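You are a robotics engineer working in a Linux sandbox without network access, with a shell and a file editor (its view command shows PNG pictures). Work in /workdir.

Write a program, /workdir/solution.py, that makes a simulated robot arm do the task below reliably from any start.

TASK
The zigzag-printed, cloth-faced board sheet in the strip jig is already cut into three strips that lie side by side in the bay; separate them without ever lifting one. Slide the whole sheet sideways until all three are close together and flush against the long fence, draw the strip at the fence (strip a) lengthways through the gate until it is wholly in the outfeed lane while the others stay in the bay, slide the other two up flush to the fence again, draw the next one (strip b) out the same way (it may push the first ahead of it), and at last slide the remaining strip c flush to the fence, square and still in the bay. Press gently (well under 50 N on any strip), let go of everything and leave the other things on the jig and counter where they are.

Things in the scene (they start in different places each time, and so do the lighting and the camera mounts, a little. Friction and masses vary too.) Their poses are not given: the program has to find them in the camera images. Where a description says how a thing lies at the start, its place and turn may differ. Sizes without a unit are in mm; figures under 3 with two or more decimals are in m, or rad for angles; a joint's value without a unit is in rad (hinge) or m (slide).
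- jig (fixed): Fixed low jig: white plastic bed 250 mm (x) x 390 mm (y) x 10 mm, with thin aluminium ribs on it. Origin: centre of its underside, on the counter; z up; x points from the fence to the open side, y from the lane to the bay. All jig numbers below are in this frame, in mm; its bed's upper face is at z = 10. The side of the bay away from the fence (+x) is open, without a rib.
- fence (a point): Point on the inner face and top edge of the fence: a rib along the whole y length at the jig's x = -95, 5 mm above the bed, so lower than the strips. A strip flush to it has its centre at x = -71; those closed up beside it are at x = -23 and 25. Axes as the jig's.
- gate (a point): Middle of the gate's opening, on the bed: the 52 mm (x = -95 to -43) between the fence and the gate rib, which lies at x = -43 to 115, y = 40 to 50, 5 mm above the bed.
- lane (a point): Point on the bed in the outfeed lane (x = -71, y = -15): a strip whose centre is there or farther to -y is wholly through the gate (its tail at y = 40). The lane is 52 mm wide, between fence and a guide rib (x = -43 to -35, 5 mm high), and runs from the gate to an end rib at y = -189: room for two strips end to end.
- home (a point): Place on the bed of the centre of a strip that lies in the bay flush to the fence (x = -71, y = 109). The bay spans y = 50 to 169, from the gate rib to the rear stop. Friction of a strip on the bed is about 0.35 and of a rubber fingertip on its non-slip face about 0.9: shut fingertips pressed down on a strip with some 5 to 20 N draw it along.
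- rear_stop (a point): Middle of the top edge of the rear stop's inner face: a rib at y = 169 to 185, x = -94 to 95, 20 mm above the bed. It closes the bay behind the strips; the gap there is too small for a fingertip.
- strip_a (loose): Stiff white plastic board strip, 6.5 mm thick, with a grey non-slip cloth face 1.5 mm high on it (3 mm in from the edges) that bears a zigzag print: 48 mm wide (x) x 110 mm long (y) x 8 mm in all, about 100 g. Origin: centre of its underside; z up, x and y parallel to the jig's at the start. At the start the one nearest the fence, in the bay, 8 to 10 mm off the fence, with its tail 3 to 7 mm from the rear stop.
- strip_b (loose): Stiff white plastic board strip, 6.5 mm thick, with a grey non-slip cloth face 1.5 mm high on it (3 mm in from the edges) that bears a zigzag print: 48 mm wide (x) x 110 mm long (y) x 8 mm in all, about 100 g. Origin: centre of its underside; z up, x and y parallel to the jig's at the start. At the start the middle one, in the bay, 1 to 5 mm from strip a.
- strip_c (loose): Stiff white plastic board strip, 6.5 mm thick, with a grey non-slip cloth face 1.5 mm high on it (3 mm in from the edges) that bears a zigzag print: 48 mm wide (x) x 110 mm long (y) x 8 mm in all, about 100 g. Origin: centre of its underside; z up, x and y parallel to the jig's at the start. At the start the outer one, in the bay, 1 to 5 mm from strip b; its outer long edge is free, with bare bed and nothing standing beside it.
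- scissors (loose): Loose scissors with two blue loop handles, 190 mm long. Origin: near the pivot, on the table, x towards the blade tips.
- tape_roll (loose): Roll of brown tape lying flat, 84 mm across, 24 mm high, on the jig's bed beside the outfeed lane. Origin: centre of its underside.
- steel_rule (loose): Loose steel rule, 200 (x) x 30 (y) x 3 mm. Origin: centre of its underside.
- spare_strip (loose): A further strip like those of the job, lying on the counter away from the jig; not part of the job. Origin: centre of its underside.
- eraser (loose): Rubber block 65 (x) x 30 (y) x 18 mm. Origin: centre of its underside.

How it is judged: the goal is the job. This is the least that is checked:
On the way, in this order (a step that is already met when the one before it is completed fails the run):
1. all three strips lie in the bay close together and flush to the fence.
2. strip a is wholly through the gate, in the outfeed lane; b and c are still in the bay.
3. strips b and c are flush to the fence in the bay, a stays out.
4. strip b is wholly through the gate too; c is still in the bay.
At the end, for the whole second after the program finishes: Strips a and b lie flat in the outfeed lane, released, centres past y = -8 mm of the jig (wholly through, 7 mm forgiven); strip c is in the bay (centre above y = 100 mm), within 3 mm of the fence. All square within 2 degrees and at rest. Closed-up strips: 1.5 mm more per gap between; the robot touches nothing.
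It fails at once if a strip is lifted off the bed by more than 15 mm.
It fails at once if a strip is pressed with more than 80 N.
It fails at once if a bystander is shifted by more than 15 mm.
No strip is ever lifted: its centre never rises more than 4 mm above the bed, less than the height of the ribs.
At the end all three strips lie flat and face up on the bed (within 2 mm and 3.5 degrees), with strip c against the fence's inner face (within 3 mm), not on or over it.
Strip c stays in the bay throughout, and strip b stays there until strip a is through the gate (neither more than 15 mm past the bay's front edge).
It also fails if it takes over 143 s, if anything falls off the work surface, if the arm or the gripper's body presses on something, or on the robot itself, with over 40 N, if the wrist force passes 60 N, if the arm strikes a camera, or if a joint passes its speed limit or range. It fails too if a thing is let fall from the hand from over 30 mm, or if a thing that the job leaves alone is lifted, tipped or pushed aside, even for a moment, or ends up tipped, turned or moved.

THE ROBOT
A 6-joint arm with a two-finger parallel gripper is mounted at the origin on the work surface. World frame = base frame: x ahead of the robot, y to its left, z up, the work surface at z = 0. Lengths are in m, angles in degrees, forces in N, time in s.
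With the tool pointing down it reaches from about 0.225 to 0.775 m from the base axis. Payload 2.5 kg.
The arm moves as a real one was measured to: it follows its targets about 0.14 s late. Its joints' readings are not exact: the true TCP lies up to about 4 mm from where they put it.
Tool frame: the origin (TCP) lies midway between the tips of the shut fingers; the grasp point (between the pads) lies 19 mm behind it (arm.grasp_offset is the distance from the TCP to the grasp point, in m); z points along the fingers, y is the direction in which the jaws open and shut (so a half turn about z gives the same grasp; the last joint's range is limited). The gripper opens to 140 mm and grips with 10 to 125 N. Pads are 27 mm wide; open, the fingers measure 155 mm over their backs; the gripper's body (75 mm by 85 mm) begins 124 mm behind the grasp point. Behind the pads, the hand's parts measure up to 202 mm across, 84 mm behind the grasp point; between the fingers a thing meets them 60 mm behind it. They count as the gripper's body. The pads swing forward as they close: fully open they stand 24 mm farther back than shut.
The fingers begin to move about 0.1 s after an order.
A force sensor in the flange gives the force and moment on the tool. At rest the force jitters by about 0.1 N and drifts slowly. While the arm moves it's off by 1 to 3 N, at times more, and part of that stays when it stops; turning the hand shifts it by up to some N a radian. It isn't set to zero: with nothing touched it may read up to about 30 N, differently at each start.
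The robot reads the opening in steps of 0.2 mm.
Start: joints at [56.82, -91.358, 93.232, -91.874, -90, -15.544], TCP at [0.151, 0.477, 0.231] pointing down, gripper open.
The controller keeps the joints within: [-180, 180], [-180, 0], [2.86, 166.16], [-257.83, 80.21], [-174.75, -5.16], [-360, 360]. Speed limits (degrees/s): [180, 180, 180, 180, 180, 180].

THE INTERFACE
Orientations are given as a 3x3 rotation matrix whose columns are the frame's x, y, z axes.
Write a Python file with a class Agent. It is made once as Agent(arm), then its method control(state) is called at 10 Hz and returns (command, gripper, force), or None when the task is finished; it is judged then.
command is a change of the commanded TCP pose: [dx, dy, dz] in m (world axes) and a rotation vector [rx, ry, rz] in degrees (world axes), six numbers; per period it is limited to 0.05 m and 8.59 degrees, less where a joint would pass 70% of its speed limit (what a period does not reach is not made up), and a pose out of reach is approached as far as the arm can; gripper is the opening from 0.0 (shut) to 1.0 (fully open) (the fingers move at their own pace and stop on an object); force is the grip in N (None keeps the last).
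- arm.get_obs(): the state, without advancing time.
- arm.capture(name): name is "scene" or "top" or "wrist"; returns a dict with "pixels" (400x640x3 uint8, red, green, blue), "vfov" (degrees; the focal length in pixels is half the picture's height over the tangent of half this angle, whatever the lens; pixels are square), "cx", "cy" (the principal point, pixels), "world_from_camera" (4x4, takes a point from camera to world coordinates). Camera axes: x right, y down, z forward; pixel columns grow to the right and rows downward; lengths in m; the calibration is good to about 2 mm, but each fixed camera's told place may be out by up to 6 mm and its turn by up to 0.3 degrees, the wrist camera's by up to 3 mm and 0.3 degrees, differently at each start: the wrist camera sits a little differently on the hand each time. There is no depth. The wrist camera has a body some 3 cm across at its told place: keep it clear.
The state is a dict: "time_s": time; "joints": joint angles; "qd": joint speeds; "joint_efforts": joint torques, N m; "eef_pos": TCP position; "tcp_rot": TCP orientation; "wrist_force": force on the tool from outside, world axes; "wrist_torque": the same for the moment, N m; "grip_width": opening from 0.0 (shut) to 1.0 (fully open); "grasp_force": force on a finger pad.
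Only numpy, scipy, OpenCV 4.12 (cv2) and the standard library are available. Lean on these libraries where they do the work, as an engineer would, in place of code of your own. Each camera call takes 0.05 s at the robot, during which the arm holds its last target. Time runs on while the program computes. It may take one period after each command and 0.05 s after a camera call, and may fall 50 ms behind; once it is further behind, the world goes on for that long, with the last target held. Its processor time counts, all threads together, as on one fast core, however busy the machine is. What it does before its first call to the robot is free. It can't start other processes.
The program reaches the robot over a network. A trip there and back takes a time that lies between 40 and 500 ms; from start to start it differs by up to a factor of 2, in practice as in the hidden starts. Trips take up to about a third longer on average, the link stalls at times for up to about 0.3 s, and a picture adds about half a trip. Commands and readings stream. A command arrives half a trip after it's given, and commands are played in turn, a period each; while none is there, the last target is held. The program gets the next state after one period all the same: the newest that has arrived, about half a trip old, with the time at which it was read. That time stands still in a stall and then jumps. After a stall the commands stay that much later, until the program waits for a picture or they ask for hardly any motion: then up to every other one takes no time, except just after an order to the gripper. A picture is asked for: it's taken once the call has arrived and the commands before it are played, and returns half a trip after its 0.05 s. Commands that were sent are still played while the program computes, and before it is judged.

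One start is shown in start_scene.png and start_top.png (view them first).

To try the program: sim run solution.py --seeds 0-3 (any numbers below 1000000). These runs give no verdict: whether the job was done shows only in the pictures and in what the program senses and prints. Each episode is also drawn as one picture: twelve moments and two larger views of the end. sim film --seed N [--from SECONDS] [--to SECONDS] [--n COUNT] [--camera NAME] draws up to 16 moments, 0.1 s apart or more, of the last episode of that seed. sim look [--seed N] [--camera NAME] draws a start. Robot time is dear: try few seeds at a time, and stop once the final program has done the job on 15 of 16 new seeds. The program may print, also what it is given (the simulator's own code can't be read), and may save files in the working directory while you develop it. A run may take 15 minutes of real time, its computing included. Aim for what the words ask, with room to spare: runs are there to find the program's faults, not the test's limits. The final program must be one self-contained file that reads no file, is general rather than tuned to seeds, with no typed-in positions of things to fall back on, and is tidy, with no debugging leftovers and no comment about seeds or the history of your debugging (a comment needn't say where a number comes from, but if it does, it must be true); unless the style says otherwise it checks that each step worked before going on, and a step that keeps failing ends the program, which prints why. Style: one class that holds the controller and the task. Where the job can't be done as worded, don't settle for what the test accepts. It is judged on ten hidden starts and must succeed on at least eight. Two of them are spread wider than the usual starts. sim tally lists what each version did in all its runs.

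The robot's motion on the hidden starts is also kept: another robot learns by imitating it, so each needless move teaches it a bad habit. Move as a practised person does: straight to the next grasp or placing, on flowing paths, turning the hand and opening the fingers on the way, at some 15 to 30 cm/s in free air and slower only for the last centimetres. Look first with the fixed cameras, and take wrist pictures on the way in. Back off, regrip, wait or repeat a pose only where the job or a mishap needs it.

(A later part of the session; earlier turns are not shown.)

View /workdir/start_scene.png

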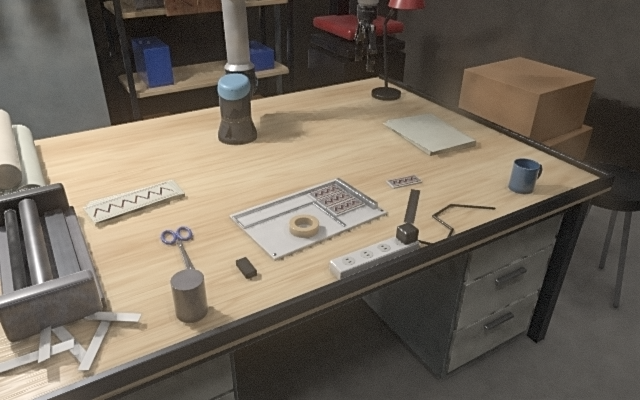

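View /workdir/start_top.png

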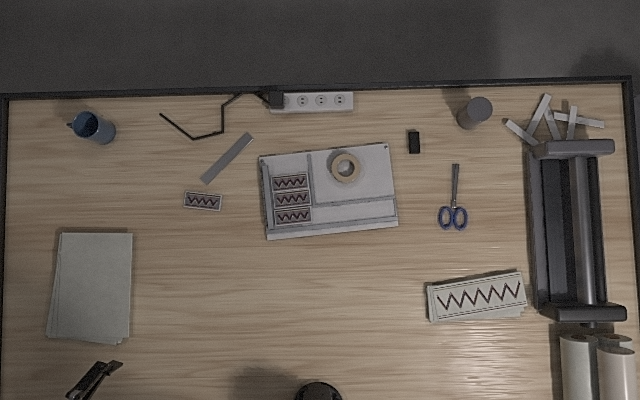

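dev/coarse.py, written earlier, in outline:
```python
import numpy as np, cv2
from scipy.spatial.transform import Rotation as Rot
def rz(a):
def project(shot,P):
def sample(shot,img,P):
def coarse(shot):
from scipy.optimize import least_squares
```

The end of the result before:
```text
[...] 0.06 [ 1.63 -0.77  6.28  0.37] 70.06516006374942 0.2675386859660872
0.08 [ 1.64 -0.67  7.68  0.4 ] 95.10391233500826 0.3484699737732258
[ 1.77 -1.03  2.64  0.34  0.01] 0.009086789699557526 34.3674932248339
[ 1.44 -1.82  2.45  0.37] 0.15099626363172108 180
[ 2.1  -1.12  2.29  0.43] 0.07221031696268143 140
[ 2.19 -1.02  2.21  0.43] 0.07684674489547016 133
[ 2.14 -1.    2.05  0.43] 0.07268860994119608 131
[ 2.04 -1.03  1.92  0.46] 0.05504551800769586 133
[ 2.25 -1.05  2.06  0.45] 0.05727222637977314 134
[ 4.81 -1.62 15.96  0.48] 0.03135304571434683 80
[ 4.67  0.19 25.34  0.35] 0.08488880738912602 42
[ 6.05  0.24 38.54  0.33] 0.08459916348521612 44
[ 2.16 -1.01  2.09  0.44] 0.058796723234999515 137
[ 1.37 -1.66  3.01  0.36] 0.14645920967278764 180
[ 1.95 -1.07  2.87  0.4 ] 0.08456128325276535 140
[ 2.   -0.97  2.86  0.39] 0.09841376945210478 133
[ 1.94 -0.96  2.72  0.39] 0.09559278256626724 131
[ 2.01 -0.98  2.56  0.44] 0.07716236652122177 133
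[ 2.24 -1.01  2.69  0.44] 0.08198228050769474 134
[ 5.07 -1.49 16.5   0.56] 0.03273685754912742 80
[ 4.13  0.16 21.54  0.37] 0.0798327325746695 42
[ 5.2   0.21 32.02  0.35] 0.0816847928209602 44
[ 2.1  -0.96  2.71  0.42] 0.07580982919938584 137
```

```bash
cd /workdir; cat > dev/pr.py <<'E'
import pickle,numpy as np,cv2,sys
sys.path.insert(0,'dev'); from coarse import *
log,shots,c,a=pickle.load(open('dev/p1.pkl','rb'))
s=shots[6]; o=np.array([c[0]+.00225,c[1]-.00105,.00206]); a+=np.radians(.45)
xs=np.arange(-101,-41,.1);ys=np.arange(169,49,-.1)
G=np.stack([*np.meshgrid(xs,ys),np.full((len(ys),len(xs)),18.)],-1)/1e3
im=sample(s,s['pixels'],G@rz(a).T+o)
rgb=im.astype(np.float32); w=(rgb[...,0]-rgb[...,2])/(rgb.sum(2)+1)
w=cv2.cvtColor(np.clip(w*400+100,0,255).astype(np.uint8),cv2.COLOR_GRAY2BGR)
cv2.imwrite('m.png',np.hstack([im[...,::-1],w]))
E
python3 dev/pr.py
```

View /workdir/m.png

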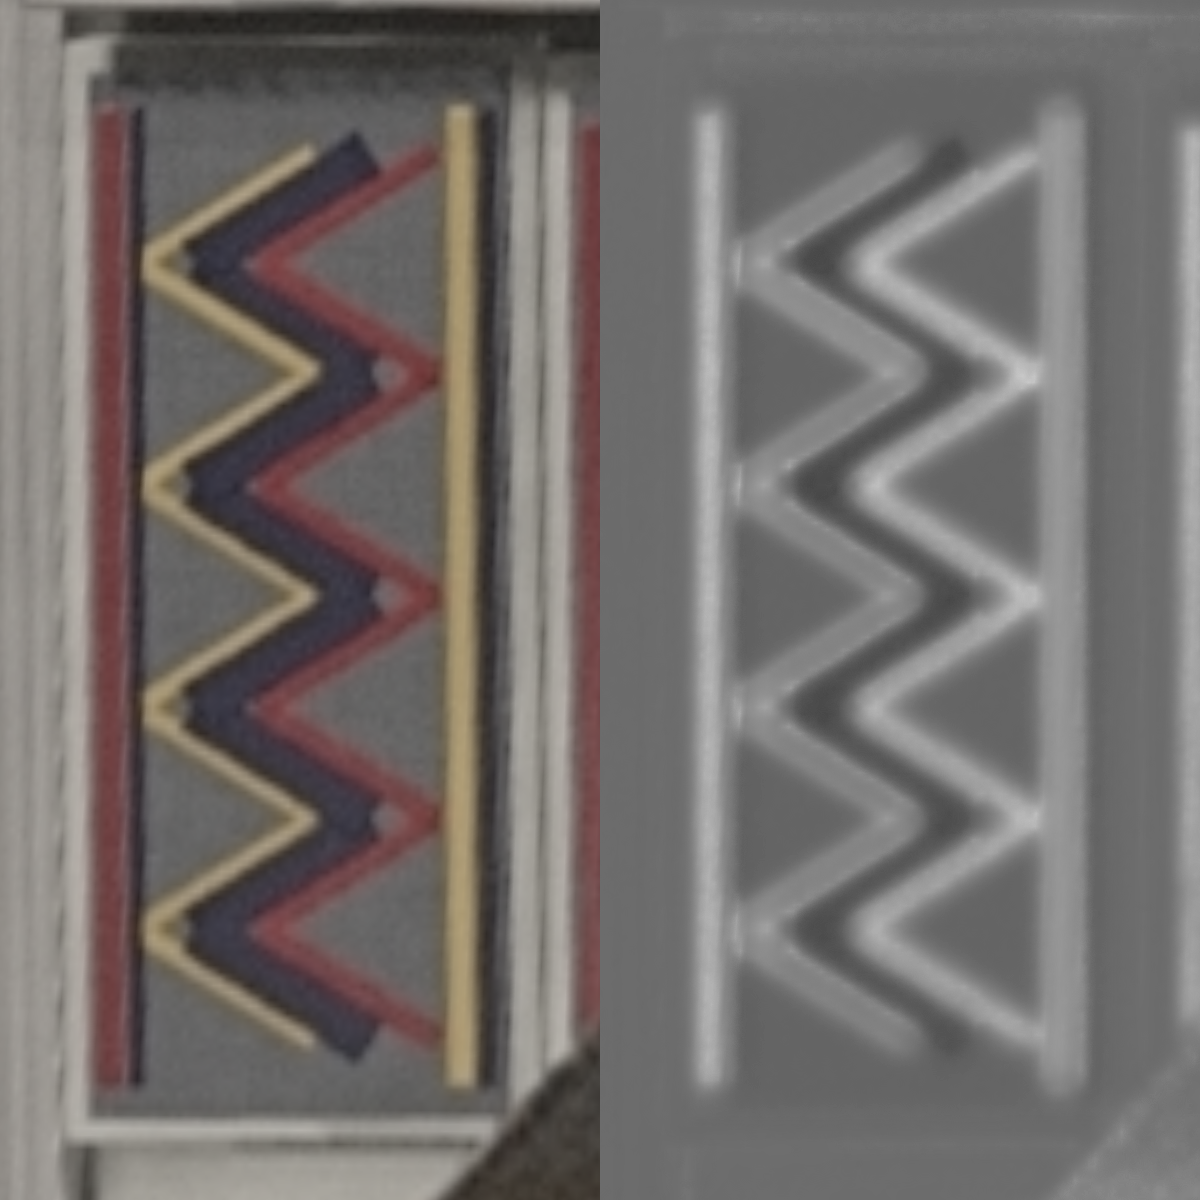

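```bash
cd /workdir; cat > solution.py <<'E'
"""Separate three strips in the strip jig by sliding them under the shut fingertips.

The top camera finds the jig; the wrist camera refines it and finds the strips.
Every step is one stroke: press on a strip, slide it, check the result in a picture.
Lengths are in mm, and in the jig's frame unless a name or comment says world.
"""
import cv2
import numpy as np
from scipy.optimize import least_squares
from scipy.spatial.transform import Rotation

# Jig and strips
BED_HALF = np.array([125.0, 195.0])
BED_Z = 10.0
FACE_Z = 18.0               # the cloth face of a strip on the bed
STRIP_SIZE = np.array([48.0, 110.0])
HOME = np.array([-71.0, 109.0])     # centre of a strip in the bay, flush to the fence
BAY_MIN_Y = 101.0           # a strip's centre beyond this is in the bay
THROUGH_Y = -15.5           # a strip's centre short of this is wholly through the gate
LANE_Y = -19.5              # leaves room for another strip ahead, short of the end rib
FLUSH = 1.0                 # accepted distance from the fence ...
GAP = 0.6                   # ... and more for each gap between strips
SQUARE = 1.4                # accepted skew, degrees

# The print, as seen by the wrist camera: (x, width, red minus blue) of each stripe
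# and (x at the ends, x at the turns, width, red minus blue) of each zigzag.
STRIPES = [(-19.0, 3.0, 60), (-16.4, 1.5, -20), (16.0, 3.0, 70), (19.0, 1.5, -20)]
ZIGZAGS = [(7.0, -9.3, 5.0, -25), (1.2, -15.0, 1.8, 70), (13.3, -3.2, 2.4, 65)]
STRIPE_END, ZIGZAG_END, ZIGZAG_LEGS = 49.0, 44.6, 8

# Outline of the shut hand in the wrist picture, with a margin (pixels)
HAND_OUTLINE = np.array([[338, 209], [383, 209], [412, 252], [458, 257], [640, 352],
                         [640, 400], [148, 400], [296, 256], [332, 254]])
# Tool axes in the jig's frame: pads along the strips, camera towards the rear stop
TOOL_IN_JIG = np.array([[0.0, 1.0, 0.0], [1.0, 0.0, 0.0], [0.0, 0.0, -1.0]])

# Motion (mm, s, N)
PERIOD = 0.1
FREE_SPEED, DRAW_SPEED, SLIDE_SPEED, TOUCH_SPEED = 280.0, 130.0, 70.0, 5.0
FREE_ACCEL, STROKE_ACCEL = 600.0, 250.0
LOOK_HEIGHT = 50.0          # above the strips, for the first and the last picture
HOP_PULL = 36.0             # a hop rises to 3/4 of this, which clears the tape roll
HEIGHT_DOUBT = 3.0          # the strips may lie this much higher than they look
PRESS_DEPTH = 1.6           # target below the cloth; the arm gives, and presses 8 to 18 N
TIP_STIFFNESS = 42.0        # N per mm by which the TCP's reading sinks below the cloth
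TOUCH_FORCE, MAX_FORCE, GRIP_FORCE = 5.0, 40.0, 30.0
OVERTRAVEL = 3.5            # takes up the arm's give; then the tips slip on the cloth
LEAN = 2.2                  # towards the fence while drawing, to keep the strip square
TRIES = 3


class Agent:
    """The task is a generator that advances the commanded pose, one period per yield."""

    def __init__(self, arm):
        self.arm = arm
        self.state = None
        self.pos = self.rot = None      # commanded TCP pose, world
        self.origin = self.turn = None  # the jig's pose, world
        self.strips = {}                # name -> (x, y, skew in degrees)
        self.cloth_z = None             # world height at which the tips meet the cloth
        self.force_zero = None
        self.pressing = False
        self.pattern = self.draw_print()
        self.script = self.run()

    def control(self, state):
        self.state = state
        if self.pos is None:
            self.pos, self.rot = state["eef_pos"] * 1e3, np.array(state["tcp_rot"])
        pos, rot = self.pos.copy(), self.rot.copy()
        try:
            next(self.script)
        except StopIteration:
            return None
        turn = Rotation.from_matrix(self.rot @ rot.T).as_rotvec(degrees=True)
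        return np.r_[(self.pos - pos) / 1e3, turn], 0.0, GRIP_FORCE

    # ------------------------------------------------------------------ task

    def run(self):
        try:
            self.find_jig()
            yield from self.approach()
            yield from self.close_up("abc")
            yield from self.draw_out("abc")
            yield from self.close_up("bc")
            yield from self.draw_out("bc")
            yield from self.close_up("c")
            yield from self.let_go()
            yield from self.look("c")
            if not self.closed_up("c"):
                raise RuntimeError("strip c moved when it was let go")
            print("Done: strips a and b are in the lane, strip c is at the fence.")
        except RuntimeError as why:
            print(f"Stopped: {why}.")
            if self.pressing:
                yield from self.let_go()

    def approach(self):
        """Fly to a view from above the sheet's outer strip, shutting the fingers on the way."""
        goal = self.to_world([HOME[0] + 2.3 * STRIP_SIZE[0], HOME[1], FACE_Z + LOOK_HEIGHT])
        above = np.r_[goal[:2], max(self.pos[2], goal[2])]
        path = self.curve(self.pos, (self.pos + above) / 2, (above + goal) / 2, goal)
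        yield from self.follow(path, FREE_SPEED, FREE_ACCEL, self.turn @ TOOL_IN_JIG)
        yield from self.look("abc", first=True)
        self.force_zero = np.array(self.state["wrist_force"])
        self.cloth_z = self.origin[2] + FACE_Z + HEIGHT_DOUBT

    def close_up(self, names):
        """Slide the outer strip, and the others before it, up to the fence."""
        outer = names[-1]
        goal = HOME + [STRIP_SIZE[0] * (len(names) - 1) - OVERTRAVEL, 0.0]
        for attempt in range(TRIES):
            yield from self.press_on(outer)
            yield from self.stroke([goal - self.strips[outer][:2]], SLIDE_SPEED, attempt)
            yield from self.look(names)
            if self.closed_up(names):
                return
        raise RuntimeError(f"could not close up to the fence: {self.describe(names)}")

    def closed_up(self, names):
        poses = [self.strips[name] for name in names]
        return all(abs(x - HOME[0] - i * STRIP_SIZE[0]) < FLUSH + i * GAP
                   and y > BAY_MIN_Y and abs(skew) < SQUARE
                   for i, (x, y, skew) in enumerate(poses))

    def draw_out(self, names):
        """Draw the first of the strips along the fence into the lane; the others stay."""
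        first = names[0]
        for attempt in range(TRIES):
            yield from self.press_on(first)
            dx, dy = [HOME[0] - LEAN, LANE_Y] - self.strips[first][:2]
            yield from self.stroke([(dx, dy / 20), (dx, dy)], DRAW_SPEED, attempt)
            yield from self.look(names)
            if any(self.strips[name][1] < BAY_MIN_Y for name in names[1:]):
                raise RuntimeError(f"another strip left the bay: {self.describe(names)}")
            _, y, skew = self.strips[first]
            if y < THROUGH_Y and abs(skew) < SQUARE:
                return
        raise RuntimeError(f"could not draw a strip through the gate: {self.describe(names)}")

    def describe(self, names):
        return "; ".join("strip {} at ({:.1f}, {:.1f}) mm, {:.1f} degrees"
                         .format(name, *self.strips[name]) for name in names)

    # ---------------------------------------------------------------- motion

    def press_on(self, name):
        """Put the tips on the middle of a strip, unless they press there already."""
        goal = self.to_world([*self.strips[name][:2], 0.0])
        if self.pressing and np.linalg.norm((goal - self.pos)[:2]) < 8.0:
            return
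        goal[2] = self.cloth_z + 0.5
        pull = np.array([0.0, 0.0, HOP_PULL / 2])
        if self.pressing:
            pull[2] = np.clip(np.linalg.norm(goal - self.pos) / 4, HOP_PULL / 2, HOP_PULL)
        leave = self.pos + pull if self.pressing else self.pos - pull
        self.pressing = False
        path = self.curve(self.pos, leave, goal + pull, goal)
        yield from self.follow(path, FREE_SPEED, FREE_ACCEL, self.turn @ TOOL_IN_JIG)
        yield from self.touch_down(name)

    def touch_down(self, name):
        """Descend until the cloth is felt. The target leads the last reading by no more
        than the pressing depth, so the force is bounded however late the readings come."""
        self.pressing = True
        while True:
            height, force = self.feel()
            if force > TOUCH_FORCE and height < self.cloth_z + 1.0:
                self.cloth_z = height
                return
            if height < self.origin[2] + BED_Z + 1.0:
                raise RuntimeError(f"did not feel strip {name} under the fingertips")
            floor = min(self.cloth_z, height) - PRESS_DEPTH
            self.pos[2] -= np.clip(self.pos[2] - floor, 0.0, TOUCH_SPEED * PERIOD)
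            yield

    def stroke(self, shifts, speed, attempt):
        """Move the pressed tips through shifts (x, y); a renewed attempt presses harder."""
        depth = PRESS_DEPTH * (1.0 + 0.25 * attempt)
        path = self.pos + np.array([(0.0, 0.0), *shifts]) @ self.turn[:, :2].T
        for _ in self.follow(path, speed, STROKE_ACCEL, self.rot):
            self.cloth_z += 0.3 * (self.feel()[0] - self.cloth_z)
            self.pos[2] = self.cloth_z - depth
            yield

    def feel(self):
        """World height at which the tips would just touch, and the force they press with."""
        force = self.state["wrist_force"] - self.force_zero
        if np.linalg.norm(force) > MAX_FORCE:
            raise RuntimeError(f"the hand met {np.linalg.norm(force):.0f} N")
        return self.state["eef_pos"][2] * 1e3 + force[2] / TIP_STIFFNESS, force[2]

    def let_go(self):
        self.pressing = False
        path = np.array([self.pos, self.pos + [0.0, 0.0, LOOK_HEIGHT]])
        yield from self.follow(path, FREE_SPEED, FREE_ACCEL, self.rot)

    def follow(self, path, speed, accel, rot):
        """Run along a world polyline, ramping up and down and turning to rot on the way."""
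        along = np.r_[0.0, np.cumsum(np.linalg.norm(np.diff(path, axis=0), axis=1))]
        length = max(along[-1], 1e-3)
        ramp = min(speed / accel, np.sqrt(length / accel))
        steps = int(np.ceil((length / (accel * ramp) + ramp) / PERIOD))
        t = (np.arange(steps) + 0.5) * PERIOD
        pace = np.minimum(np.minimum(t, t[::-1]), ramp)
        start = self.rot
        turn = Rotation.from_matrix(rot @ start.T).as_rotvec()
        for share in np.cumsum(pace) / pace.sum():
            self.pos = np.array([np.interp(share * length, along, axis) for axis in path.T])
            self.rot = Rotation.from_rotvec(share * turn).as_matrix() @ start
            yield

    @staticmethod
    def curve(p0, p1, p2, p3):
        """Points along a cubic Bezier curve."""
        u = np.linspace(0.0, 1.0, 60)[:, None]
        return (1 - u) ** 3 * p0 + 3 * u * (1 - u) * ((1 - u) * p1 + u * p2) + u ** 3 * p3

    # ---------------------------------------------------------------- vision

    def find_jig(self):
        """Find the grey bed on the wooden counter in the top picture."""
        for _ in range(TRIES):
            shot = self.arm.capture("top")
            self.search_bed(shot)
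            if self.fit_bed(shot, (20.0, 8.0), (20.0, 20.0, 0.01, 5.0)):
                return
        raise RuntimeError("the jig is not in the top picture")

    def look(self, names, first=False):
        """Measure the jig and the named strips, the last ones in the line, from the wrist."""
        reaches, doubt = (3.0,), (0.5, 0.5, 0.5, 0.1)
        if first:
            reaches, doubt = (20.0, 5.0, 3.0), (10.0, 10.0, 5.0, 2.0)
        for _ in range(TRIES):
            yield from (None, None)     # the arm catches up with its target
            shot = self.arm.capture("wrist")
            self.state = self.arm.get_obs()
            cv2.fillPoly(shot.setdefault("clear", self.all_clear(shot)), [HAND_OUTLINE], 0.0)
            if not self.fit_bed(shot, reaches, doubt) and first:
                continue
            found = self.find_strips(shot)
            if len(found) >= len(names):
                self.strips.update(zip(names, found[-len(names):]))
                return
        raise RuntimeError(f"the wrist camera does not find the jig with strips {names}")

    def search_bed(self, shot):
        """Set the jig's rough pose: the bed-sized outline with grey inside and wood outside."""
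        cell, rim = 8.0, 30.0
        self.origin, self.turn = np.zeros(3), np.eye(3)
        counter = self.grid(np.arange(0.0, 1000.0, cell), np.arange(-800.0, 800.0, cell), BED_Z)
        warmth = self.sample(shot, self.warmth(shot), counter)
        span = np.arange(-34, 35) * cell
        patch = self.grid(span, span, 0.0)
        fits = []
        for angle in range(-90, 90, 4):
            turn = Rotation.from_euler("z", angle, degrees=True).as_matrix()
            beyond = (np.abs(patch @ turn)[..., :2] - BED_HALF).max(axis=-1)
            inside, outside = (-rim < beyond) & (beyond < 0), (0 < beyond) & (beyond < rim)
            kernel = outside / outside.sum() - inside / inside.sum()
            _, score, _, (col, row) = cv2.minMaxLoc(cv2.filter2D(warmth, -1, kernel))
            fits.append((score, counter[row, col] * [1, 1, 0], turn))
        _, self.origin, self.turn = max(fits, key=lambda fit: fit[0])
        # The bay is the end that the strips darken.
        bay = self.grid(HOME[0] + np.arange(0, 120, 5), HOME[1] + np.arange(-45, 45, 5), FACE_Z)
        grey = shot["pixels"].mean(axis=2, dtype=np.float32)
        if self.sample(shot, grey, bay).mean() > self.sample(shot, grey, bay * [-1, -1, 1]).mean():
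            self.turn = self.turn * [-1, -1, 1]

    def fit_bed(self, shot, reaches, doubt):
        """Fit the jig's pose to the bed's outline, searched for within each reach in turn.
        doubt says how far x, y, z and the turn (degrees) are expected to be out."""
        points, normals = [], []
        for axis in (0, 1):
            for side in (-1, 1):
                normal, tangent = side * np.eye(3)[axis], np.eye(3)[1 - axis]
                for offset in np.arange(10 - BED_HALF[1 - axis], BED_HALF[1 - axis] - 9, 5):
                    points.append(normal * BED_HALF[axis] + tangent * offset + [0, 0, BED_Z])
                    normals.append(normal)
        points, normals = np.array(points), np.array(normals)
        warmth, clear = self.warmth(shot), shot.get("clear", self.all_clear(shot))
        for reach in reaches:
            across = np.arange(-reach - 2, reach + 2.01, 0.2)
            lines = points[:, None] + normals[:, None] * across[:, None]
            rise = np.gradient(self.sample(shot, warmth, lines), axis=1)
            rise = cv2.GaussianBlur(rise, (0, 0), 5.0, sigmaY=0.7)
            seen = self.sample(shot, clear, lines).min(axis=1) > 0.99
            if seen.sum() < 15:
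                return False
            point, normal, miss = points[seen], normals[seen], across[rise[seen].argmax(axis=1)]
            # How far each edge point seems to move outwards with x, y, z and the turn.
            ray = point - self.turn.T @ (shot["world_from_camera"][:3, 3] * 1e3 - self.origin)
            slopes = np.c_[normal[:, :2], -(ray * normal).sum(axis=1) / ray[:, 2],
                           np.radians(np.cross(point, normal)[:, 2])]
            pixel = -ray[:, 2].mean() / self.focal_length(shot)
            fit = least_squares(lambda d: np.r_[(slopes @ d - miss) / pixel, d / doubt],
                                np.zeros(4), loss="soft_l1", f_scale=0.5)
            self.origin = self.origin + self.turn @ fit.x[:3]
            self.turn = self.turn @ Rotation.from_euler("z", fit.x[3], degrees=True).as_matrix()
        return np.mean(np.abs(fit.fun[:-4]) < 1.5) > 0.5

    def find_strips(self, shot):
        """Poses of the strips in view, in their order along the lane and across the bay."""
        plan = self.grid(np.arange(-108.0, 96.0), np.arange(-100.0, 185.0), FACE_Z)
        rgb = shot["pixels"].astype(np.float32)
        clear = (self.sample(shot, shot["clear"], plan) > 0.99).astype(np.float32)
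        image = cv2.GaussianBlur(self.sample(shot, rgb[..., 0] - rgb[..., 2], plan), (0, 0), 0.7)
        score = self.match_print(image, clear)
        middle = (np.array(self.pattern.shape[::-1]) - 1) / 2
        rows, cols = np.indices(score.shape)
        found = []
        while score.max() > 0.35:
            col, row = cv2.minMaxLoc(score)[3]
            score[(abs(cols - col) < STRIP_SIZE[0] - 5) & (abs(rows - row) < STRIP_SIZE[1] - 5)] = 0
            try:
                likeness, warp = cv2.findTransformECC(
                    self.pattern, image, np.float32([[1, 0, col], [0, 1, row]]),
                    cv2.MOTION_EUCLIDEAN, (cv2.TERM_CRITERIA_COUNT | cv2.TERM_CRITERIA_EPS, 40, 1e-5),
                    clear.astype(np.uint8), 1)
            except cv2.error:
                continue
            if likeness > 0.7:
                centre = plan[0, 0, :2] + warp @ [*middle, 1.0]
                found.append(np.r_[centre, np.degrees(np.arcsin(warp[1, 0]))])
        return sorted(found, key=lambda pose: pose[0] + pose[1])

    def match_print(self, image, clear):
        """Normalised correlation with the print over the clear part of a plan view,
        weighted a little in favour of places where more of a strip is in view."""
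        def correlate(a, b):
            return cv2.matchTemplate(a, b, cv2.TM_CCORR)

        pattern, ones, image = self.pattern, np.ones_like(self.pattern), image * clear
        count = np.maximum(correlate(clear, ones), 1.0)
        image_sum, pattern_sum = correlate(image, ones), correlate(clear, pattern)
        shared = correlate(image, pattern) - image_sum * pattern_sum / count
        image_var = correlate(image ** 2, ones) - image_sum ** 2 / count
        pattern_var = correlate(clear, pattern ** 2) - pattern_sum ** 2 / count
        score = shared / np.sqrt(np.maximum(image_var, count) * np.maximum(pattern_var, count))
        in_view = count / pattern.size
        return score * in_view ** 0.25 * (in_view > 0.2)

    @staticmethod
    def draw_print():
        """A strip's print as red minus blue, 1 mm per pixel, with a blank margin."""
        size, fine = np.array([44, 116]), 10
        canvas = np.zeros(size[::-1] * fine, np.float32)

        def band(start, end, width, value):
            run = np.subtract(end, start)
            half = np.array([-run[1], run[0]]) * width / 2 / np.linalg.norm(run)
            corners = np.array([start + half, end + half, end - half, start - half])
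            cv2.fillConvexPoly(canvas, np.int32(np.round((corners + size / 2) * fine - 0.5)), value)

        for x, width, value in STRIPES:
            band((x, -STRIPE_END), (x, STRIPE_END), width, value)
        ys = np.linspace(-ZIGZAG_END, ZIGZAG_END, ZIGZAG_LEGS + 1)
        for *xs, width, value in ZIGZAGS:
            for i in range(ZIGZAG_LEGS):
                band((xs[i % 2], ys[i]), (xs[1 - i % 2], ys[i + 1]), width, value)
        pattern = cv2.resize(canvas, tuple(size.tolist()), interpolation=cv2.INTER_AREA)
        return cv2.GaussianBlur(pattern, (0, 0), 1.2)

    def sample(self, shot, image, points):
        """Values of an image of the shot at a 2-D array of points; 0 outside the picture."""
        camera = shot["world_from_camera"]
        local = (self.to_world(points) / 1e3 - camera[:3, 3]) @ camera[:3, :3]
        uv = local[..., :2] / local[..., 2:] * self.focal_length(shot) + [shot["cx"], shot["cy"]]
        return cv2.remap(image, uv.astype(np.float32), None, cv2.INTER_LINEAR)

    def to_world(self, points):
        return np.asarray(points) @ self.turn.T + self.origin

    @staticmethod
    def warmth(shot):
        """High on wood and near zero on the grey bed, in light and shade alike."""
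        rgb = cv2.GaussianBlur(shot["pixels"].astype(np.float32), (0, 0), 0.8)
        return (rgb[..., 0] - rgb[..., 2]) / (rgb.sum(axis=2) + 10)

    @staticmethod
    def all_clear(shot):
        return np.ones(shot["pixels"].shape[:2], np.float32)

    @staticmethod
    def focal_length(shot):
        return shot["pixels"].shape[0] / 2 / np.tan(np.radians(shot["vfov"]) / 2)

    @staticmethod
    def grid(xs, ys, z):
        x, y = np.meshgrid(xs, ys)
        return np.stack([x, y, np.full(x.shape, z)], axis=-1)
E
cat > dev/off1.py <<'E'
import pickle,numpy as np,cv2,sys,time
sys.path.insert(0,'.'); from solution import *
np.set_printoptions(precision=2,suppress=True,linewidth=200)
log,shots,c,a=pickle.load(open('dev/p1.pkl','rb'))
ecc=cv2.findTransformECC
def e(*a):
    r=ecc(*a); print('   ecc %.2f'%r[0],end=''); return r
cv2.findTransformECC=e
A=Agent(None); yaw=lambda:np.degrees(np.arctan2(A.turn[1,0],A.turn[0,0]))
t=time.time(); A.search_bed(shots[0]); print(A.fit_bed(shots[0],(20.,8.),(20,20,.01,5)),A.origin,yaw(),time.time()-t)
for i,s in enumerate(shots[2:11]):
    t=time.time(); s['clear']=A.all_clear(s); cv2.fillPoly(s['clear'],[HAND_OUTLINE],0.)
    ok=A.fit_bed(s,*(((20.,5.,3.),(10,10,5,2)) if i==0 else ((3.,),(.5,.5,.5,.1))))
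    f=A.find_strips(s); print('\n',i+2,ok,A.origin,round(yaw(),2),*f,round(time.time()-t,3))
E
python3 dev/off1.py
```

```text
True [632.49 -78.8    0.  ] 1.9799257713990819 0.20566678047180176
   ecc 0.94   ecc 0.92   ecc 0.95
 2 True [634.63 -79.73   2.3 ] 2.41 [-62.78 109.44  -0.18] [-11.18 108.04  -0.32] [ 40.55 108.79   0.4 ] 0.074
   ecc 0.95   ecc 0.93   ecc 0.96
 3 True [634.74 -79.63   2.24] 2.41 [-62.86 109.44  -0.19] [-11.18 108.02  -0.3 ] [ 40.73 108.69   0.59] 0.047
   ecc 0.95   ecc 0.94   ecc 0.96
 4 True [634.68 -79.62   2.05] 2.4 [-62.89 109.42  -0.19] [-11.2  108.03  -0.31] [ 41.11 108.66   0.64] 0.063
   ecc 0.95   ecc 0.94   ecc 0.96
 5 True [634.56 -79.66   1.92] 2.42 [-71.12 109.43  -0.01] [-22.68 107.99   0.08] [ 25.95 108.64   0.45] 0.051
   ecc 0.95   ecc 0.94   ecc 0.96
 6 True [634.76 -79.66   2.03] 2.42 [-71.09 109.4    0.03] [-22.67 107.96   0.08] [ 25.98 108.59   0.49] 0.065
   ecc 0.95   ecc 0.94   ecc 0.94
 7 True [634.97 -79.55   2.01] 2.43 [-70.56 109.45   0.2 ] [-22.29 108.05   0.14] [ 26.05 108.83   0.25] 0.048
   ecc 0.95   ecc 0.94   ecc 0.93
 8 True [634.01 -79.59   2.04] 2.37 [-70.08 -25.21   0.59] [-21.68 108.36   0.71] [ 26.33 109.3    0.96] 0.053
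   ecc 0.95   ecc 0.94   ecc 0.93
 9 True [633.95 -79.59   2.05] 2.33 [-69.92 -25.26   0.67] [-21.54 108.38   0.58] [ 26.55 109.35   0.72] 0.064
   ecc 0.93   ecc 0.96
 10 True [634.65 -79.63   2.05] 2.39 [-21.69 107.61   0.29] [ 26.91 108.5    0.61] 0.048
```

```bash
cd /workdir; cat > dev/wrap.py <<'E'

import pickle
Base=Agent
class Spy:
    def __init__(s,arm): s.arm=arm; s.shots=[]
    def capture(s,n):
        x=s.arm.capture(n); s.shots.append(x); return x
    def get_obs(s): return s.arm.get_obs()
class Agent(Base):
    def __init__(s,arm):
        s.log=[]; s.tag=''; super().__init__(Spy(arm))
    def control(s,st):
        r=super().control(st); s.log.append((s.tag,s.pos.copy(),st,s.cloth_z)); return r
    def look(s,names,first=False):
        s.tag='look'; o=s.origin.copy(); n=len(s.arm.shots)
        yield from super().look(names,first)
        print('%.1f'%s.state['time_s'],s.describe(names).replace('strip ','').replace(' degrees','d').replace(' mm',''),'| d',np.round(s.origin-o,1),len(s.arm.shots)-n)
        if first: print('   jig',s.origin.round(1),np.degrees(np.arctan2(s.turn[1,0],s.turn[0,0])).round(1))
        s.tag='move'
    def touch_down(s,name):
        s.tag='touch'; z=s.cloth_z; t=len(s.log)
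        yield from super().touch_down(name)
        s.t=(s.cloth_z-z,len(s.log)-t)
    def stroke(s,*a):
        s.tag='stroke'; t=len(s.log)
        yield from super().stroke(*a)
        F=np.array([l[2]['wrist_force']-s.force_zero for l in s.log[t:]])
        print('   touch dz %.1f in %d; Fz %.0f/%.0f/%.0f lat %.0f'%(*s.t,F[:,2].min(),np.median(F[:,2]),F[:,2].max(),np.hypot(F[:,0],F[:,1]).max()),end='  ')
    def run(s):
        yield from super().run()
        print('END %.1f'%s.state['time_s']); s.tag='inspect'
        if INSPECT:
            yield from s.follow(np.array([s.pos,s.to_world([-20,-135,110])]),280,600,s.rot); yield; yield; yield
            shot=s.arm.capture('wrist'); shot['clear']=s.all_clear(shot); cv2.fillPoly(shot['clear'],[HAND_OUTLINE],0.)
            s.fit_bed(shot,(3.,),(.5,.5,.5,.1)); o=s.origin.copy(); s.origin=s.to_world([0,-110,0])
            print('LANE',*[np.round(p-[0,110,0],1) for p in s.find_strips(shot)]); s.origin=o
        pickle.dump((s.log,s.arm.shots,s.origin,s.turn,s.force_zero),open('/workdir/dev/r_%d_%d.pkl'%(s.origin[0]/5,s.origin[1]/5),'wb'))
E
mk(){ (cat solution.py dev/wrap.py; echo "INSPECT=True") > dev/dev.py; }; mk; time sim run dev/dev.py --seeds 1-2
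```

```text
seed 1: ran (26.73 s, 0.1 s of it while the program computed)
  peaks (forces smoothed over 0.04 s; joint_speed as a share of its limit): {'wrist_N': 20.39, 'joint_speed': 0.21}
  printed:
    3.9 a at (-62.1, 107.3), 0.2d; b at (-10.8, 110.0), -0.1d; c at (38.5, 109.1), 0.5d | d [ 3.6 -6.9  1.8] 1
       jig [581.9   1.    1.8] -5.9
       touch dz -2.1 in 13; Fz 6/10/12 lat 3  7.2 a at (-71.4, 107.4), -0.0d; b at (-23.1, 109.9), 0.0d; c at (25.5, 108.8), 0.5d | d [-0.2  0.3 -0.2] 1
       touch dz -0.4 in 7; Fz 8/14/18 lat 5  10.9 a at (-70.2, -18.8), 0.5d; b at (-22.1, 110.5), 0.3d; c at (26.1, 109.7), 0.5d | d [-0.5  0.1  0. ] 1
       touch dz 0.5 in 6; Fz 9/10/20 lat 5  14.6 b at (-71.1, 109.2), -0.0d; c at (-22.4, 108.3), 0.5d | d [0.7 0.1 0. ] 1
       touch dz -0.2 in 7; Fz 9/14/19 lat 6  18.3 b at (-70.4, -18.7), 0.4d; c at (-22.1, 109.0), 0.4d | d [-0.6  0.1  0. ] 1
       touch dz 0.4 in 6; Fz 7/11/20 lat 5  21.8 c at (-70.3, 108.4), 0.5d | d [ 0.4  0.1 -0. ] 1
    23.1 c at (-70.5, 108.6), 0.3d | d [ 0.2 -0.2  0.8] 1
    Done: strips a and b are in the lane, strip c is at the fence.
    END 23.1
    LANE [-7.080e+01 -1.275e+02 -1.000e-01] [-70.8 -16.9   0. ]
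seed 2: ran (28.84 s, 0.19 s of it while the program computed)
  peaks (forces smoothed over 0.04 s; joint_speed as a share of its limit): {'wrist_N': 20.96, 'joint_speed': 0.21}
  printed:
    4.4 a at (-62.6, 109.3), -0.4d; b at (-12.2, 108.9), -0.3d; c at (39.3, 108.9), 0.2d | d [-0.  -2.4  0.5] 1
       jig [ 5.973e+02 -4.940e+01  5.000e-01] -8.9
       touch dz -0.9 in 10; Fz 6/7/13 lat 5  7.6 a at (-71.7, 109.3), -0.0d; b at (-23.4, 108.9), 0.0d; c at (25.3, 108.9), 0.5d | d [-0.3  0.2 -0. ] 1
       touch dz -0.4 in 8; Fz 7/13/18 lat 6  11.8 a at (-70.6, -18.6), 0.3d; b at (-22.1, 109.2), 0.2d; c at (26.3, 109.4), 0.4d | d [-0.2  0.   0. ] 1
       touch dz 0.5 in 7; Fz 7/12/19 lat 5  15.6 b at (-71.4, 108.8), -0.0d; c at (-22.8, 108.8), 0.5d | d [ 0.3 -0.1  0.5] 1
       touch dz -0.3 in 8; Fz 5/12/16 lat 6  19.7 b at (-70.8, -19.0), 0.4d; c at (-22.4, 109.3), 0.3d | d [-0.2  0.   0. ] 1
       touch dz 0.3 in 7; Fz 6/12/20 lat 6  23.5 c at (-70.7, 108.8), 0.4d | d [-0.1 -0.1 -0. ] 1
    24.9 c at (-70.8, 109.0), 0.3d | d [ 0.4 -0.1  1. ] 1
    Done: strips a and b are in the lane, strip c is at the fence.
    END 24.9
    LANE [-7.110e+01 -1.271e+02 -1.000e-01] [-71.1 -16.6   0.1]
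seed 1 drawn, picture: /workdir/pics/film_5_1.png
seed 2 drawn, picture: /workdir/pics/film_5_2.png
2 run

real	0m37.700s
user	0m0.035s
sys	0m0.005s
```

View /workdir/pics/film_5_1.png

```bash
cd /workdir; ls dev; cat > dev/tr.py <<'E'
import pickle,numpy as np,sys
log,shots,o,T,fz=pickle.load(open(sys.argv[1],'rb'))
np.set_printoptions(precision=1,suppress=True,linewidth=200)
for tag,p,st,cz in log[int(sys.argv[2]):int(sys.argv[3])]: print(tag,round(st['time_s'],2),(p-o)@T,(st['eef_pos']*1e3-o)@T,(st['wrist_force']-fz)@T)
E
python3 dev/tr.py dev/r_116_0.pkl 24 135
```

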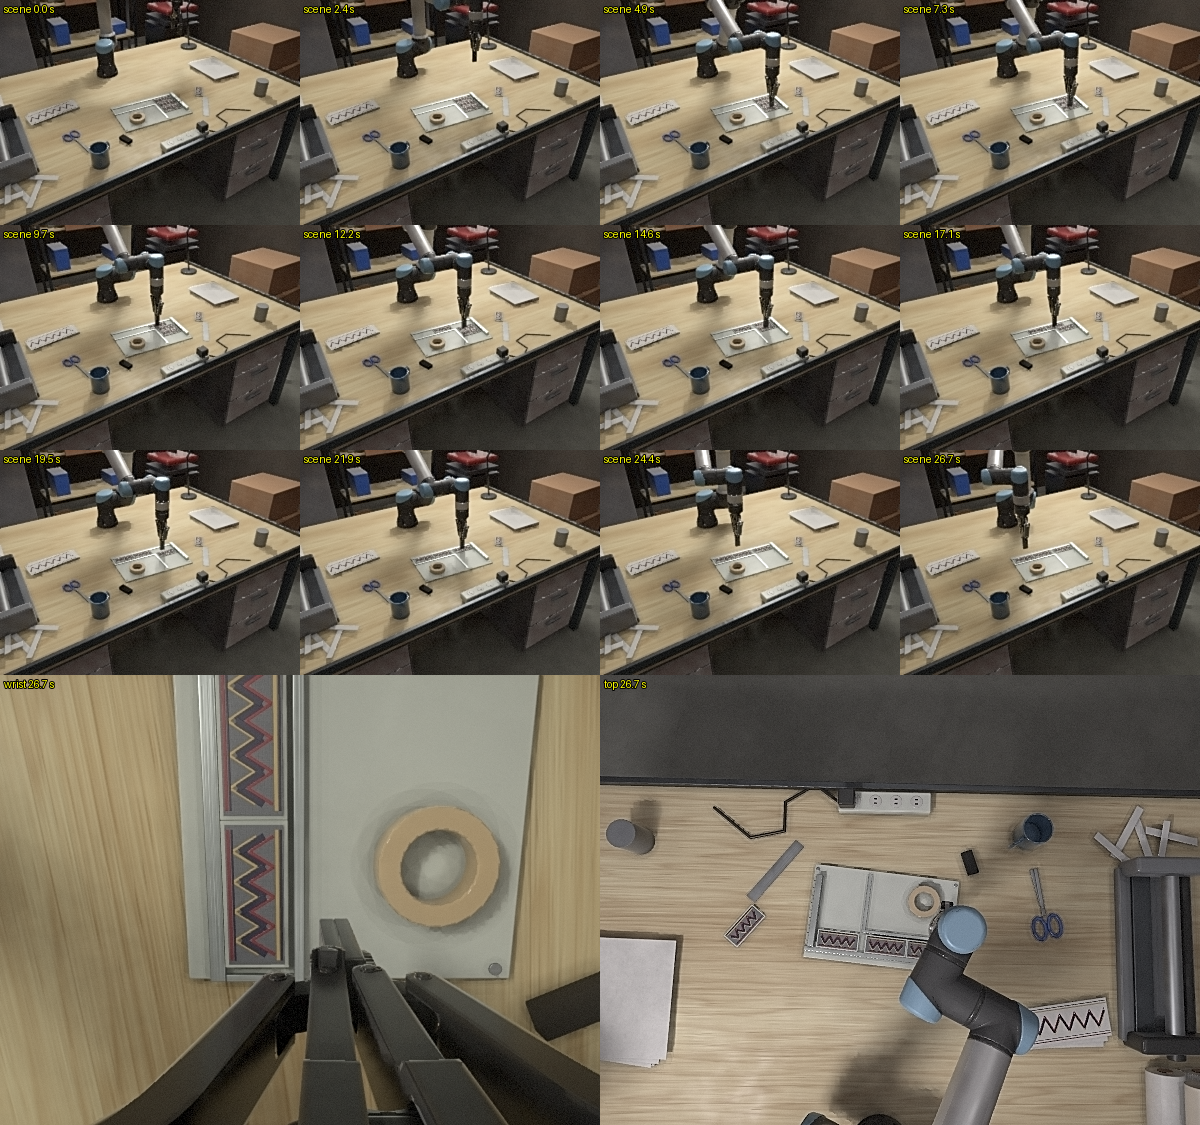

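```text
coarse.py
dev.py
dist.py
off1.py
p0_14323245.pkl
p0_14323477.pkl
p1.pkl
pr.py
probe0.py
probe1.py
probe1_body.py
r_116_0.pkl
r_119_-10.pkl
rect.py
show1.py
wrap.py
 2.78 [ 29.4 121.5  91. ] [-75.1 186.4 161.3] [-0.4  0.1  1.8]
 2.88 [ 35.2 117.9  77.9] [-54.9 174.  152.5] [-0.5  0.1  0.5]
 2.98 [ 36.8 117.   69.3] [-31.4 159.5 140.8] [-0.9 -0.8  0.5]
 3.08 [ 36.9 116.9  66.3] [-10.6 146.7 128.1] [-0.5 -1.   0.1]
look 3.18 [ 36.9 116.9  66.3] [  8.3 135.  113.5] [ 0.2 -1.   0.4]
look 3.27 [ 36.9 116.9  66.3] [ 21.6 126.5  99.6] [ 1.3 -0.7  0. ]
move 3.37 [ 37.  116.8  63.8] [ 30.1 121.1  86.7] [ 0.  -0.6  0.1]
move 4.03 [ 37.3 116.2  56.3] [ 36.9 116.8  66.3] [-0.6 -0.2  0.1]
move 4.14 [ 38.6 113.7  43.9] [ 36.9 116.9  66.3] [-0.3  0.2  0. ]
move 4.21 [ 39.9 111.2  31.6] [ 36.9 116.9  66.3] [-0.2 -0.  -0.1]
move 4.34 [ 40.2 110.5  24.1] [ 37.  116.9  65.9] [-0.6 -0.   0.2]
move 4.43 [ 40.2 110.5  21.6] [ 37.2 116.8  63.8] [-0.3 -0.7  0.9]
touch 4.53 [ 40.2 110.5  21.1] [ 37.2 116.4  59.1] [0.3 0.  0.6]
touch 4.63 [ 40.2 110.5  20.6] [ 38.2 114.9  50.6] [ 0.7 -0.3  1.3]
touch 4.73 [ 40.2 110.5  20.1] [ 39.2 112.7  39.3] [ 0.4 -0.5  0.8]
touch 4.84 [ 40.2 110.5  19.6] [ 39.8 111.1  29.1] [ 0.5 -0.6  0.4]
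touch 4.94 [ 40.2 110.5  19.5] [ 40.  110.6  23.8] [ 0.4 -0.7  0.3]
touch 5.04 [ 40.2 110.5  19.5] [ 40.1 110.5  21.8] [-0.1 -0.3  1. ]
touch 5.13 [ 40.2 110.5  19.4] [ 40.1 110.5  20.9] [ 0.4 -0.1  1.2]
touch 5.24 [ 40.2 110.5  18.9] [ 40.2 110.5  20.4] [-0.2  0.1  1.1]
touch 5.34 [ 40.2 110.5  18.4] [ 40.2 110.5  19.9] [-0.1 -0.1  1.1]
touch 5.43 [ 40.2 110.5  18. ] [ 40.2 110.5  19.6] [ 0.1 -0.4  1.3]
touch 5.54 [ 40.2 110.5  17.9] [ 40.2 110.5  19.5] [ 0.1 -0.1  1.4]
touch 5.64 [ 40.2 110.5  17.8] [ 40.2 110.5  19.4] [-0.1 -0.3  1.1]
touch 5.71 [ 40.2 110.5  17.7] [ 40.2 110.5  19.2] [-0.3 -0.4  1.1]
stroke 5.84 [ 39.3 110.5  17.4] [ 40.3 110.5  18.8] [-1.3 -0.9  5.9]
stroke 5.94 [ 36.4 110.5  17.4] [ 40.5 110.5  18.7] [-2.6 -0.6  9. ]
stroke 6.04 [ 31.7 110.4  17.4] [ 40.5 110.5  18.7] [-2.8 -0.9 10.2]
stroke 6.12 [ 27.  110.4  17.4] [ 40.6 110.5  18.7] [-3.1 -0.8 10.8]
stroke 6.23 [ 24.2 110.4  17.4] [ 40.7 110.5  18.7] [-3.4 -0.7 12.3]
stroke 6.32 [ 23.3 110.4  17.4] [ 40.5 110.5  18.7] [-1.2 -0.6 11.9]
look 6.44 [ 23.3 110.4  17.4] [ 38.7 110.5  18.6] [3.3 0.1 9.8]
look 6.54 [ 23.3 110.4  17.4] [ 35.2 110.5  18.6] [3.1 0.  9.5]
move 6.63 [ 22.8 110.4  20. ] [ 31.1 110.5  18.5] [ 3.3 -0.4  9.8]
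move 7.26 [ 18.  110.3  26.1] [ 24.8 110.4  18.5] [ 6.7 -0.   7.5]
move 7.36 [  6.1 110.2  31.6] [ 24.8 110.4  18.6] [ 6.  -0.4  8.1]
move 7.42 [-12.  110.   35.2] [ 24.7 110.4  18.6] [ 6.1 -0.4  7.8]
move 7.53 [-34.2 109.7  35.7] [ 24.6 110.4  18.7] [ 1.8 -0.7  7.5]
move 7.66 [-52.5 109.5  33.1] [ 22.1 110.3  20.2] [ 0.4 -1.1 -0. ]
move 7.76 [-64.6 109.3  28. ] [ 17.9 110.3  24.7] [ 1.4 -1.1  1.5]
move 7.86 [-69.5 109.3  22.1] [  8.2 110.2  29.8] [ 0.9 -0.9  0.4]
move 7.95 [-70.  109.3  19.5] [ -6.1 110.   33.5] [ 2.  -0.6  1.7]
touch 8.05 [-70.  109.3  19. ] [-25.7 109.8  35. ] [-1.1  0.3  0.4]
touch 8.13 [-70.  109.3  18.5] [-41.4 109.7  34.1] [0.  0.  1.2]
touch 8.26 [-70.  109.3  18. ] [-59.1 109.5  29.3] [-1.3 -1.3  0.7]
touch 8.34 [-70.  109.3  17.5] [-65.7 109.4  25. ] [-0.3 -1.1  0.1]
touch 8.44 [-70.  109.3  17.4] [-68.9 109.3  21.3] [-0.5 -0.3 -0.2]
touch 8.54 [-70.  109.3  17.4] [-69.7 109.3  19.6] [-0.3 -0.3  0.5]
touch 8.65 [-70.  109.3  17.2] [-69.9 109.2  18.7] [-0.3 -0.4  0.7]
stroke 8.75 [-70.3 108.1  16.9] [-69.9 109.3  18.3] [-2.5 -0.7  8.1]
stroke 8.87 [-71.3 104.5  16.9] [-69.7 109.3  18.2] [-4.2 -0.9 13.7]
stroke 8.93 [-71.7  98.3  16.9] [-69.5 109.3  18.2] [-4.5 -1.  14.5]
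stroke 9.07 [-71.8  89.6  17. ] [-69.4 109.3  18.2] [-4.8 -0.8 15.7]
stroke 9.16 [-71.8  78.3  17. ] [-69.4 109.2  18.2] [-4.7 -0.  17.7]
stroke 9.24 [-71.8  65.4  16.9] [-69.5 108.9  18.1] [-2.   3.9 16.1]
stroke 9.36 [-71.8  52.4  16.9] [-69.8 105.8  18.2] [ 0.2  3.1 14.4]
stroke 9.46 [-71.8  39.4  16.9] [-70.2 100.9  18.1] [ 2.6  3.8 11.7]
stroke 9.56 [-71.9  26.5  16.9] [-70.4  93.5  18.1] [ 3.3  3.8 11.4]
stroke 9.66 [-71.9  13.5  16.8] [-70.4  83.5  18.1] [ 2.9  3.  11.8]
stroke 9.75 [-71.9   2.3  16.8] [-70.5  72.6  18.1] [ 1.5  3.5 13.2]
stroke 9.86 [-71.9  -6.4  16.8] [-70.5  58.9  18.1] [ 1.5  2.8 12.8]
stroke 9.95 [-71.9 -12.7  16.8] [-70.6  47.   18. ] [ 0.9  3.1 13.3]
stroke 10.06 [-71.9 -16.4  16.8] [-70.6  33.   18. ] [ 0.6  4.  15.2]
stroke 10.14 [-71.9 -17.6  16.8] [-70.5  22.2  18. ] [ 1.   2.9 16.3]
look 10.26 [-71.9 -17.6  16.8] [-70.6   8.4  18. ] [ 0.4  3.3 17.3]
look 10.34 [-71.9 -17.6  16.8] [-70.6   0.1  18. ] [ 0.6  3.  16.8]
move 10.46 [-71.7 -17.4  19.4] [-70.6  -8.8  18.1] [ 0.4  3.9 17.3]
move 11.07 [-69.4 -14.3  26.2] [-70.7 -17.3  18. ] [ 0.6  3.8 16.9]
move 11.17 [-62.7  -5.6  33.5] [-70.7 -17.3  18. ] [ 0.8  3.6 16.9]
move 11.26 [-52.    8.4  39.4] [-70.7 -17.3  18. ] [ 0.6  3.9 16.9]
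move 11.37 [-37.6  27.1  43.3] [-70.9 -17.3  18.2] [2.6 0.6 5.9]
move 11.46 [-22.6  46.7  44.8] [-71.7 -17.3  19. ] [-0.  -0.9  0.1]
move 11.54 [-7.5 66.3 44. ] [-70.7 -15.9  22.3] [-1.1 -1.1  0. ]
move 11.66 [ 6.8 85.1 40.7] [-65.4  -9.3  29.6] [-1.  -2.3  0.5]
move 11.77 [17.6 99.1 35.3] [-55.9   2.7  36.4] [-0.6 -1.2  0.8]
move 11.87 [ 24.4 108.   28.3] [-43.3  18.7  41.3] [-1.1 -1.1  1.1]
move 11.97 [ 26.8 111.1  21.5] [-29.   37.2  43.9] [ 0.6 -1.8  0.9]
move 12.07 [ 27.  111.4  18.9] [-14.2  56.6  44.2] [ 0.4 -0.6  0.6]
touch 12.16 [ 27.  111.4  18.4] [-1.  73.9 42.4] [0.8 0.1 0.2]
touch 12.27 [ 27.  111.4  17.9] [12.1 91.2 37.7] [0.5 0.7 0.7]
touch 12.37 [ 27.  111.4  17.4] [ 20.4 102.4  31.5] [0.1 0.  0.3]
touch 12.47 [ 27.  111.4  16.9] [ 24.8 108.5  25. ] [0.3 0.4 1. ]
touch 12.56 [ 27.  111.4  16.8] [ 26.3 110.6  20.9] [ 0.4 -0.4  0.7]
touch 12.67 [ 27.  111.4  16.8] [ 26.8 111.2  18.9] [-0.3  0.   1.4]
stroke 12.74 [ 25.9 111.4  17.3] [ 27.2 111.3  18.7] [-2.6 -1.   9.3]
stroke 12.86 [ 22.5 111.3  17.3] [ 27.5 111.4  18.6] [-4.1 -0.9 14.6]
stroke 12.97 [ 16.7 111.3  17.3] [ 27.8 111.4  18.5] [-4.8 -1.  18.9]
stroke 13.07 [ 10.3 111.2  17.3] [ 27.9 111.4  18.4] [-5.  -1.4 20.4]
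stroke 13.16 [  3.9 111.1  17.3] [ 27.9 111.4  18.5] [-4.5 -1.4 19.3]
stroke 13.27 [ -2.5 111.1  17.3] [ 27.4 111.4  18.6] [ 3.1  0.  11.1]
stroke 13.34 [ -8.9 111.   17.3] [ 25.7 111.4  18.5] [ 3.6 -0.4 10.4]
stroke 13.47 [-15.3 110.9  17.2] [ 20.3 111.3  18.5] [ 3.3 -0.5 10.5]
stroke 13.56 [-21.  110.8  17.2] [ 14.9 111.3  18.5] [ 3.1 -0.7  9.9]
stroke 13.67 [-24.4 110.8  17.2] [  8.1 111.2  18.4] [ 3.6 -0.1  9.8]
stroke 13.78 [-25.6 110.8  17.1] [  1.2 111.1  18.4] [ 3.6 -0.6  9.1]
look 13.88 [-25.6 110.8  17.1] [ -5.2 111.   18.4] [ 3.2 -0.3  9.6]
look 13.97 [-25.6 110.8  17.1] [-11.  110.9  18.3] [2.4 0.1 9.9]
move 14.06 [-25.9 110.8  19.5] [-16.4 110.9  18.3] [ 2.7 -0.1 10.1]
move 14.68 [-29.5 110.8  25.4] [-23.9 110.8  18.4] [ 6.1 -0.2  8.1]
move 14.78 [-40.  110.9  30.6] [-23.9 110.8  18.4] [ 6.2 -0.2  7.9]
move 14.88 [-54.5 111.   31.4] [-23.9 110.8  18.4] [ 6.3 -0.2  8. ]
move 14.97 [-65.4 111.1  27.3] [-24.6 110.7  18.6] [ 2.1 -0.9  4.3]
move 15.06 [-69.3 111.1  21.6] [-25.9 110.7  19.3] [ 0.5 -0.5 -0.4]
move 15.14 [-69.6 111.1  19.2] [-28.1 110.8  22.3] [ 1.  -1.1  0.5]
touch 15.28 [-69.6 111.1  18.7] [-38.  110.8  28.5] [ 0.2 -0.   0.3]
touch 15.38 [-69.6 111.1  18.2] [-50.  111.   30.2] [ 0.7 -1.3  0.9]
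touch 15.47 [-69.6 111.1  17.7] [-60.8 111.1  27.9] [-0.5 -1.   1.4]
touch 15.53 [-69.6 111.1  17.2] [-64.9 111.2  25.3] [-0.8 -0.1  0.3]
touch 15.68 [-69.6 111.1  17.1] [-68.9 111.1  20.5] [-0.4 -0.5  0.5]
touch 15.78 [-69.6 111.1  17.1] [-69.4 111.1  19.2] [-0.2 -0.1  0. ]
touch 15.86 [-69.6 111.1  17. ] [-69.5 111.1  18.6] [-0.8 -0.3  0.4]
```

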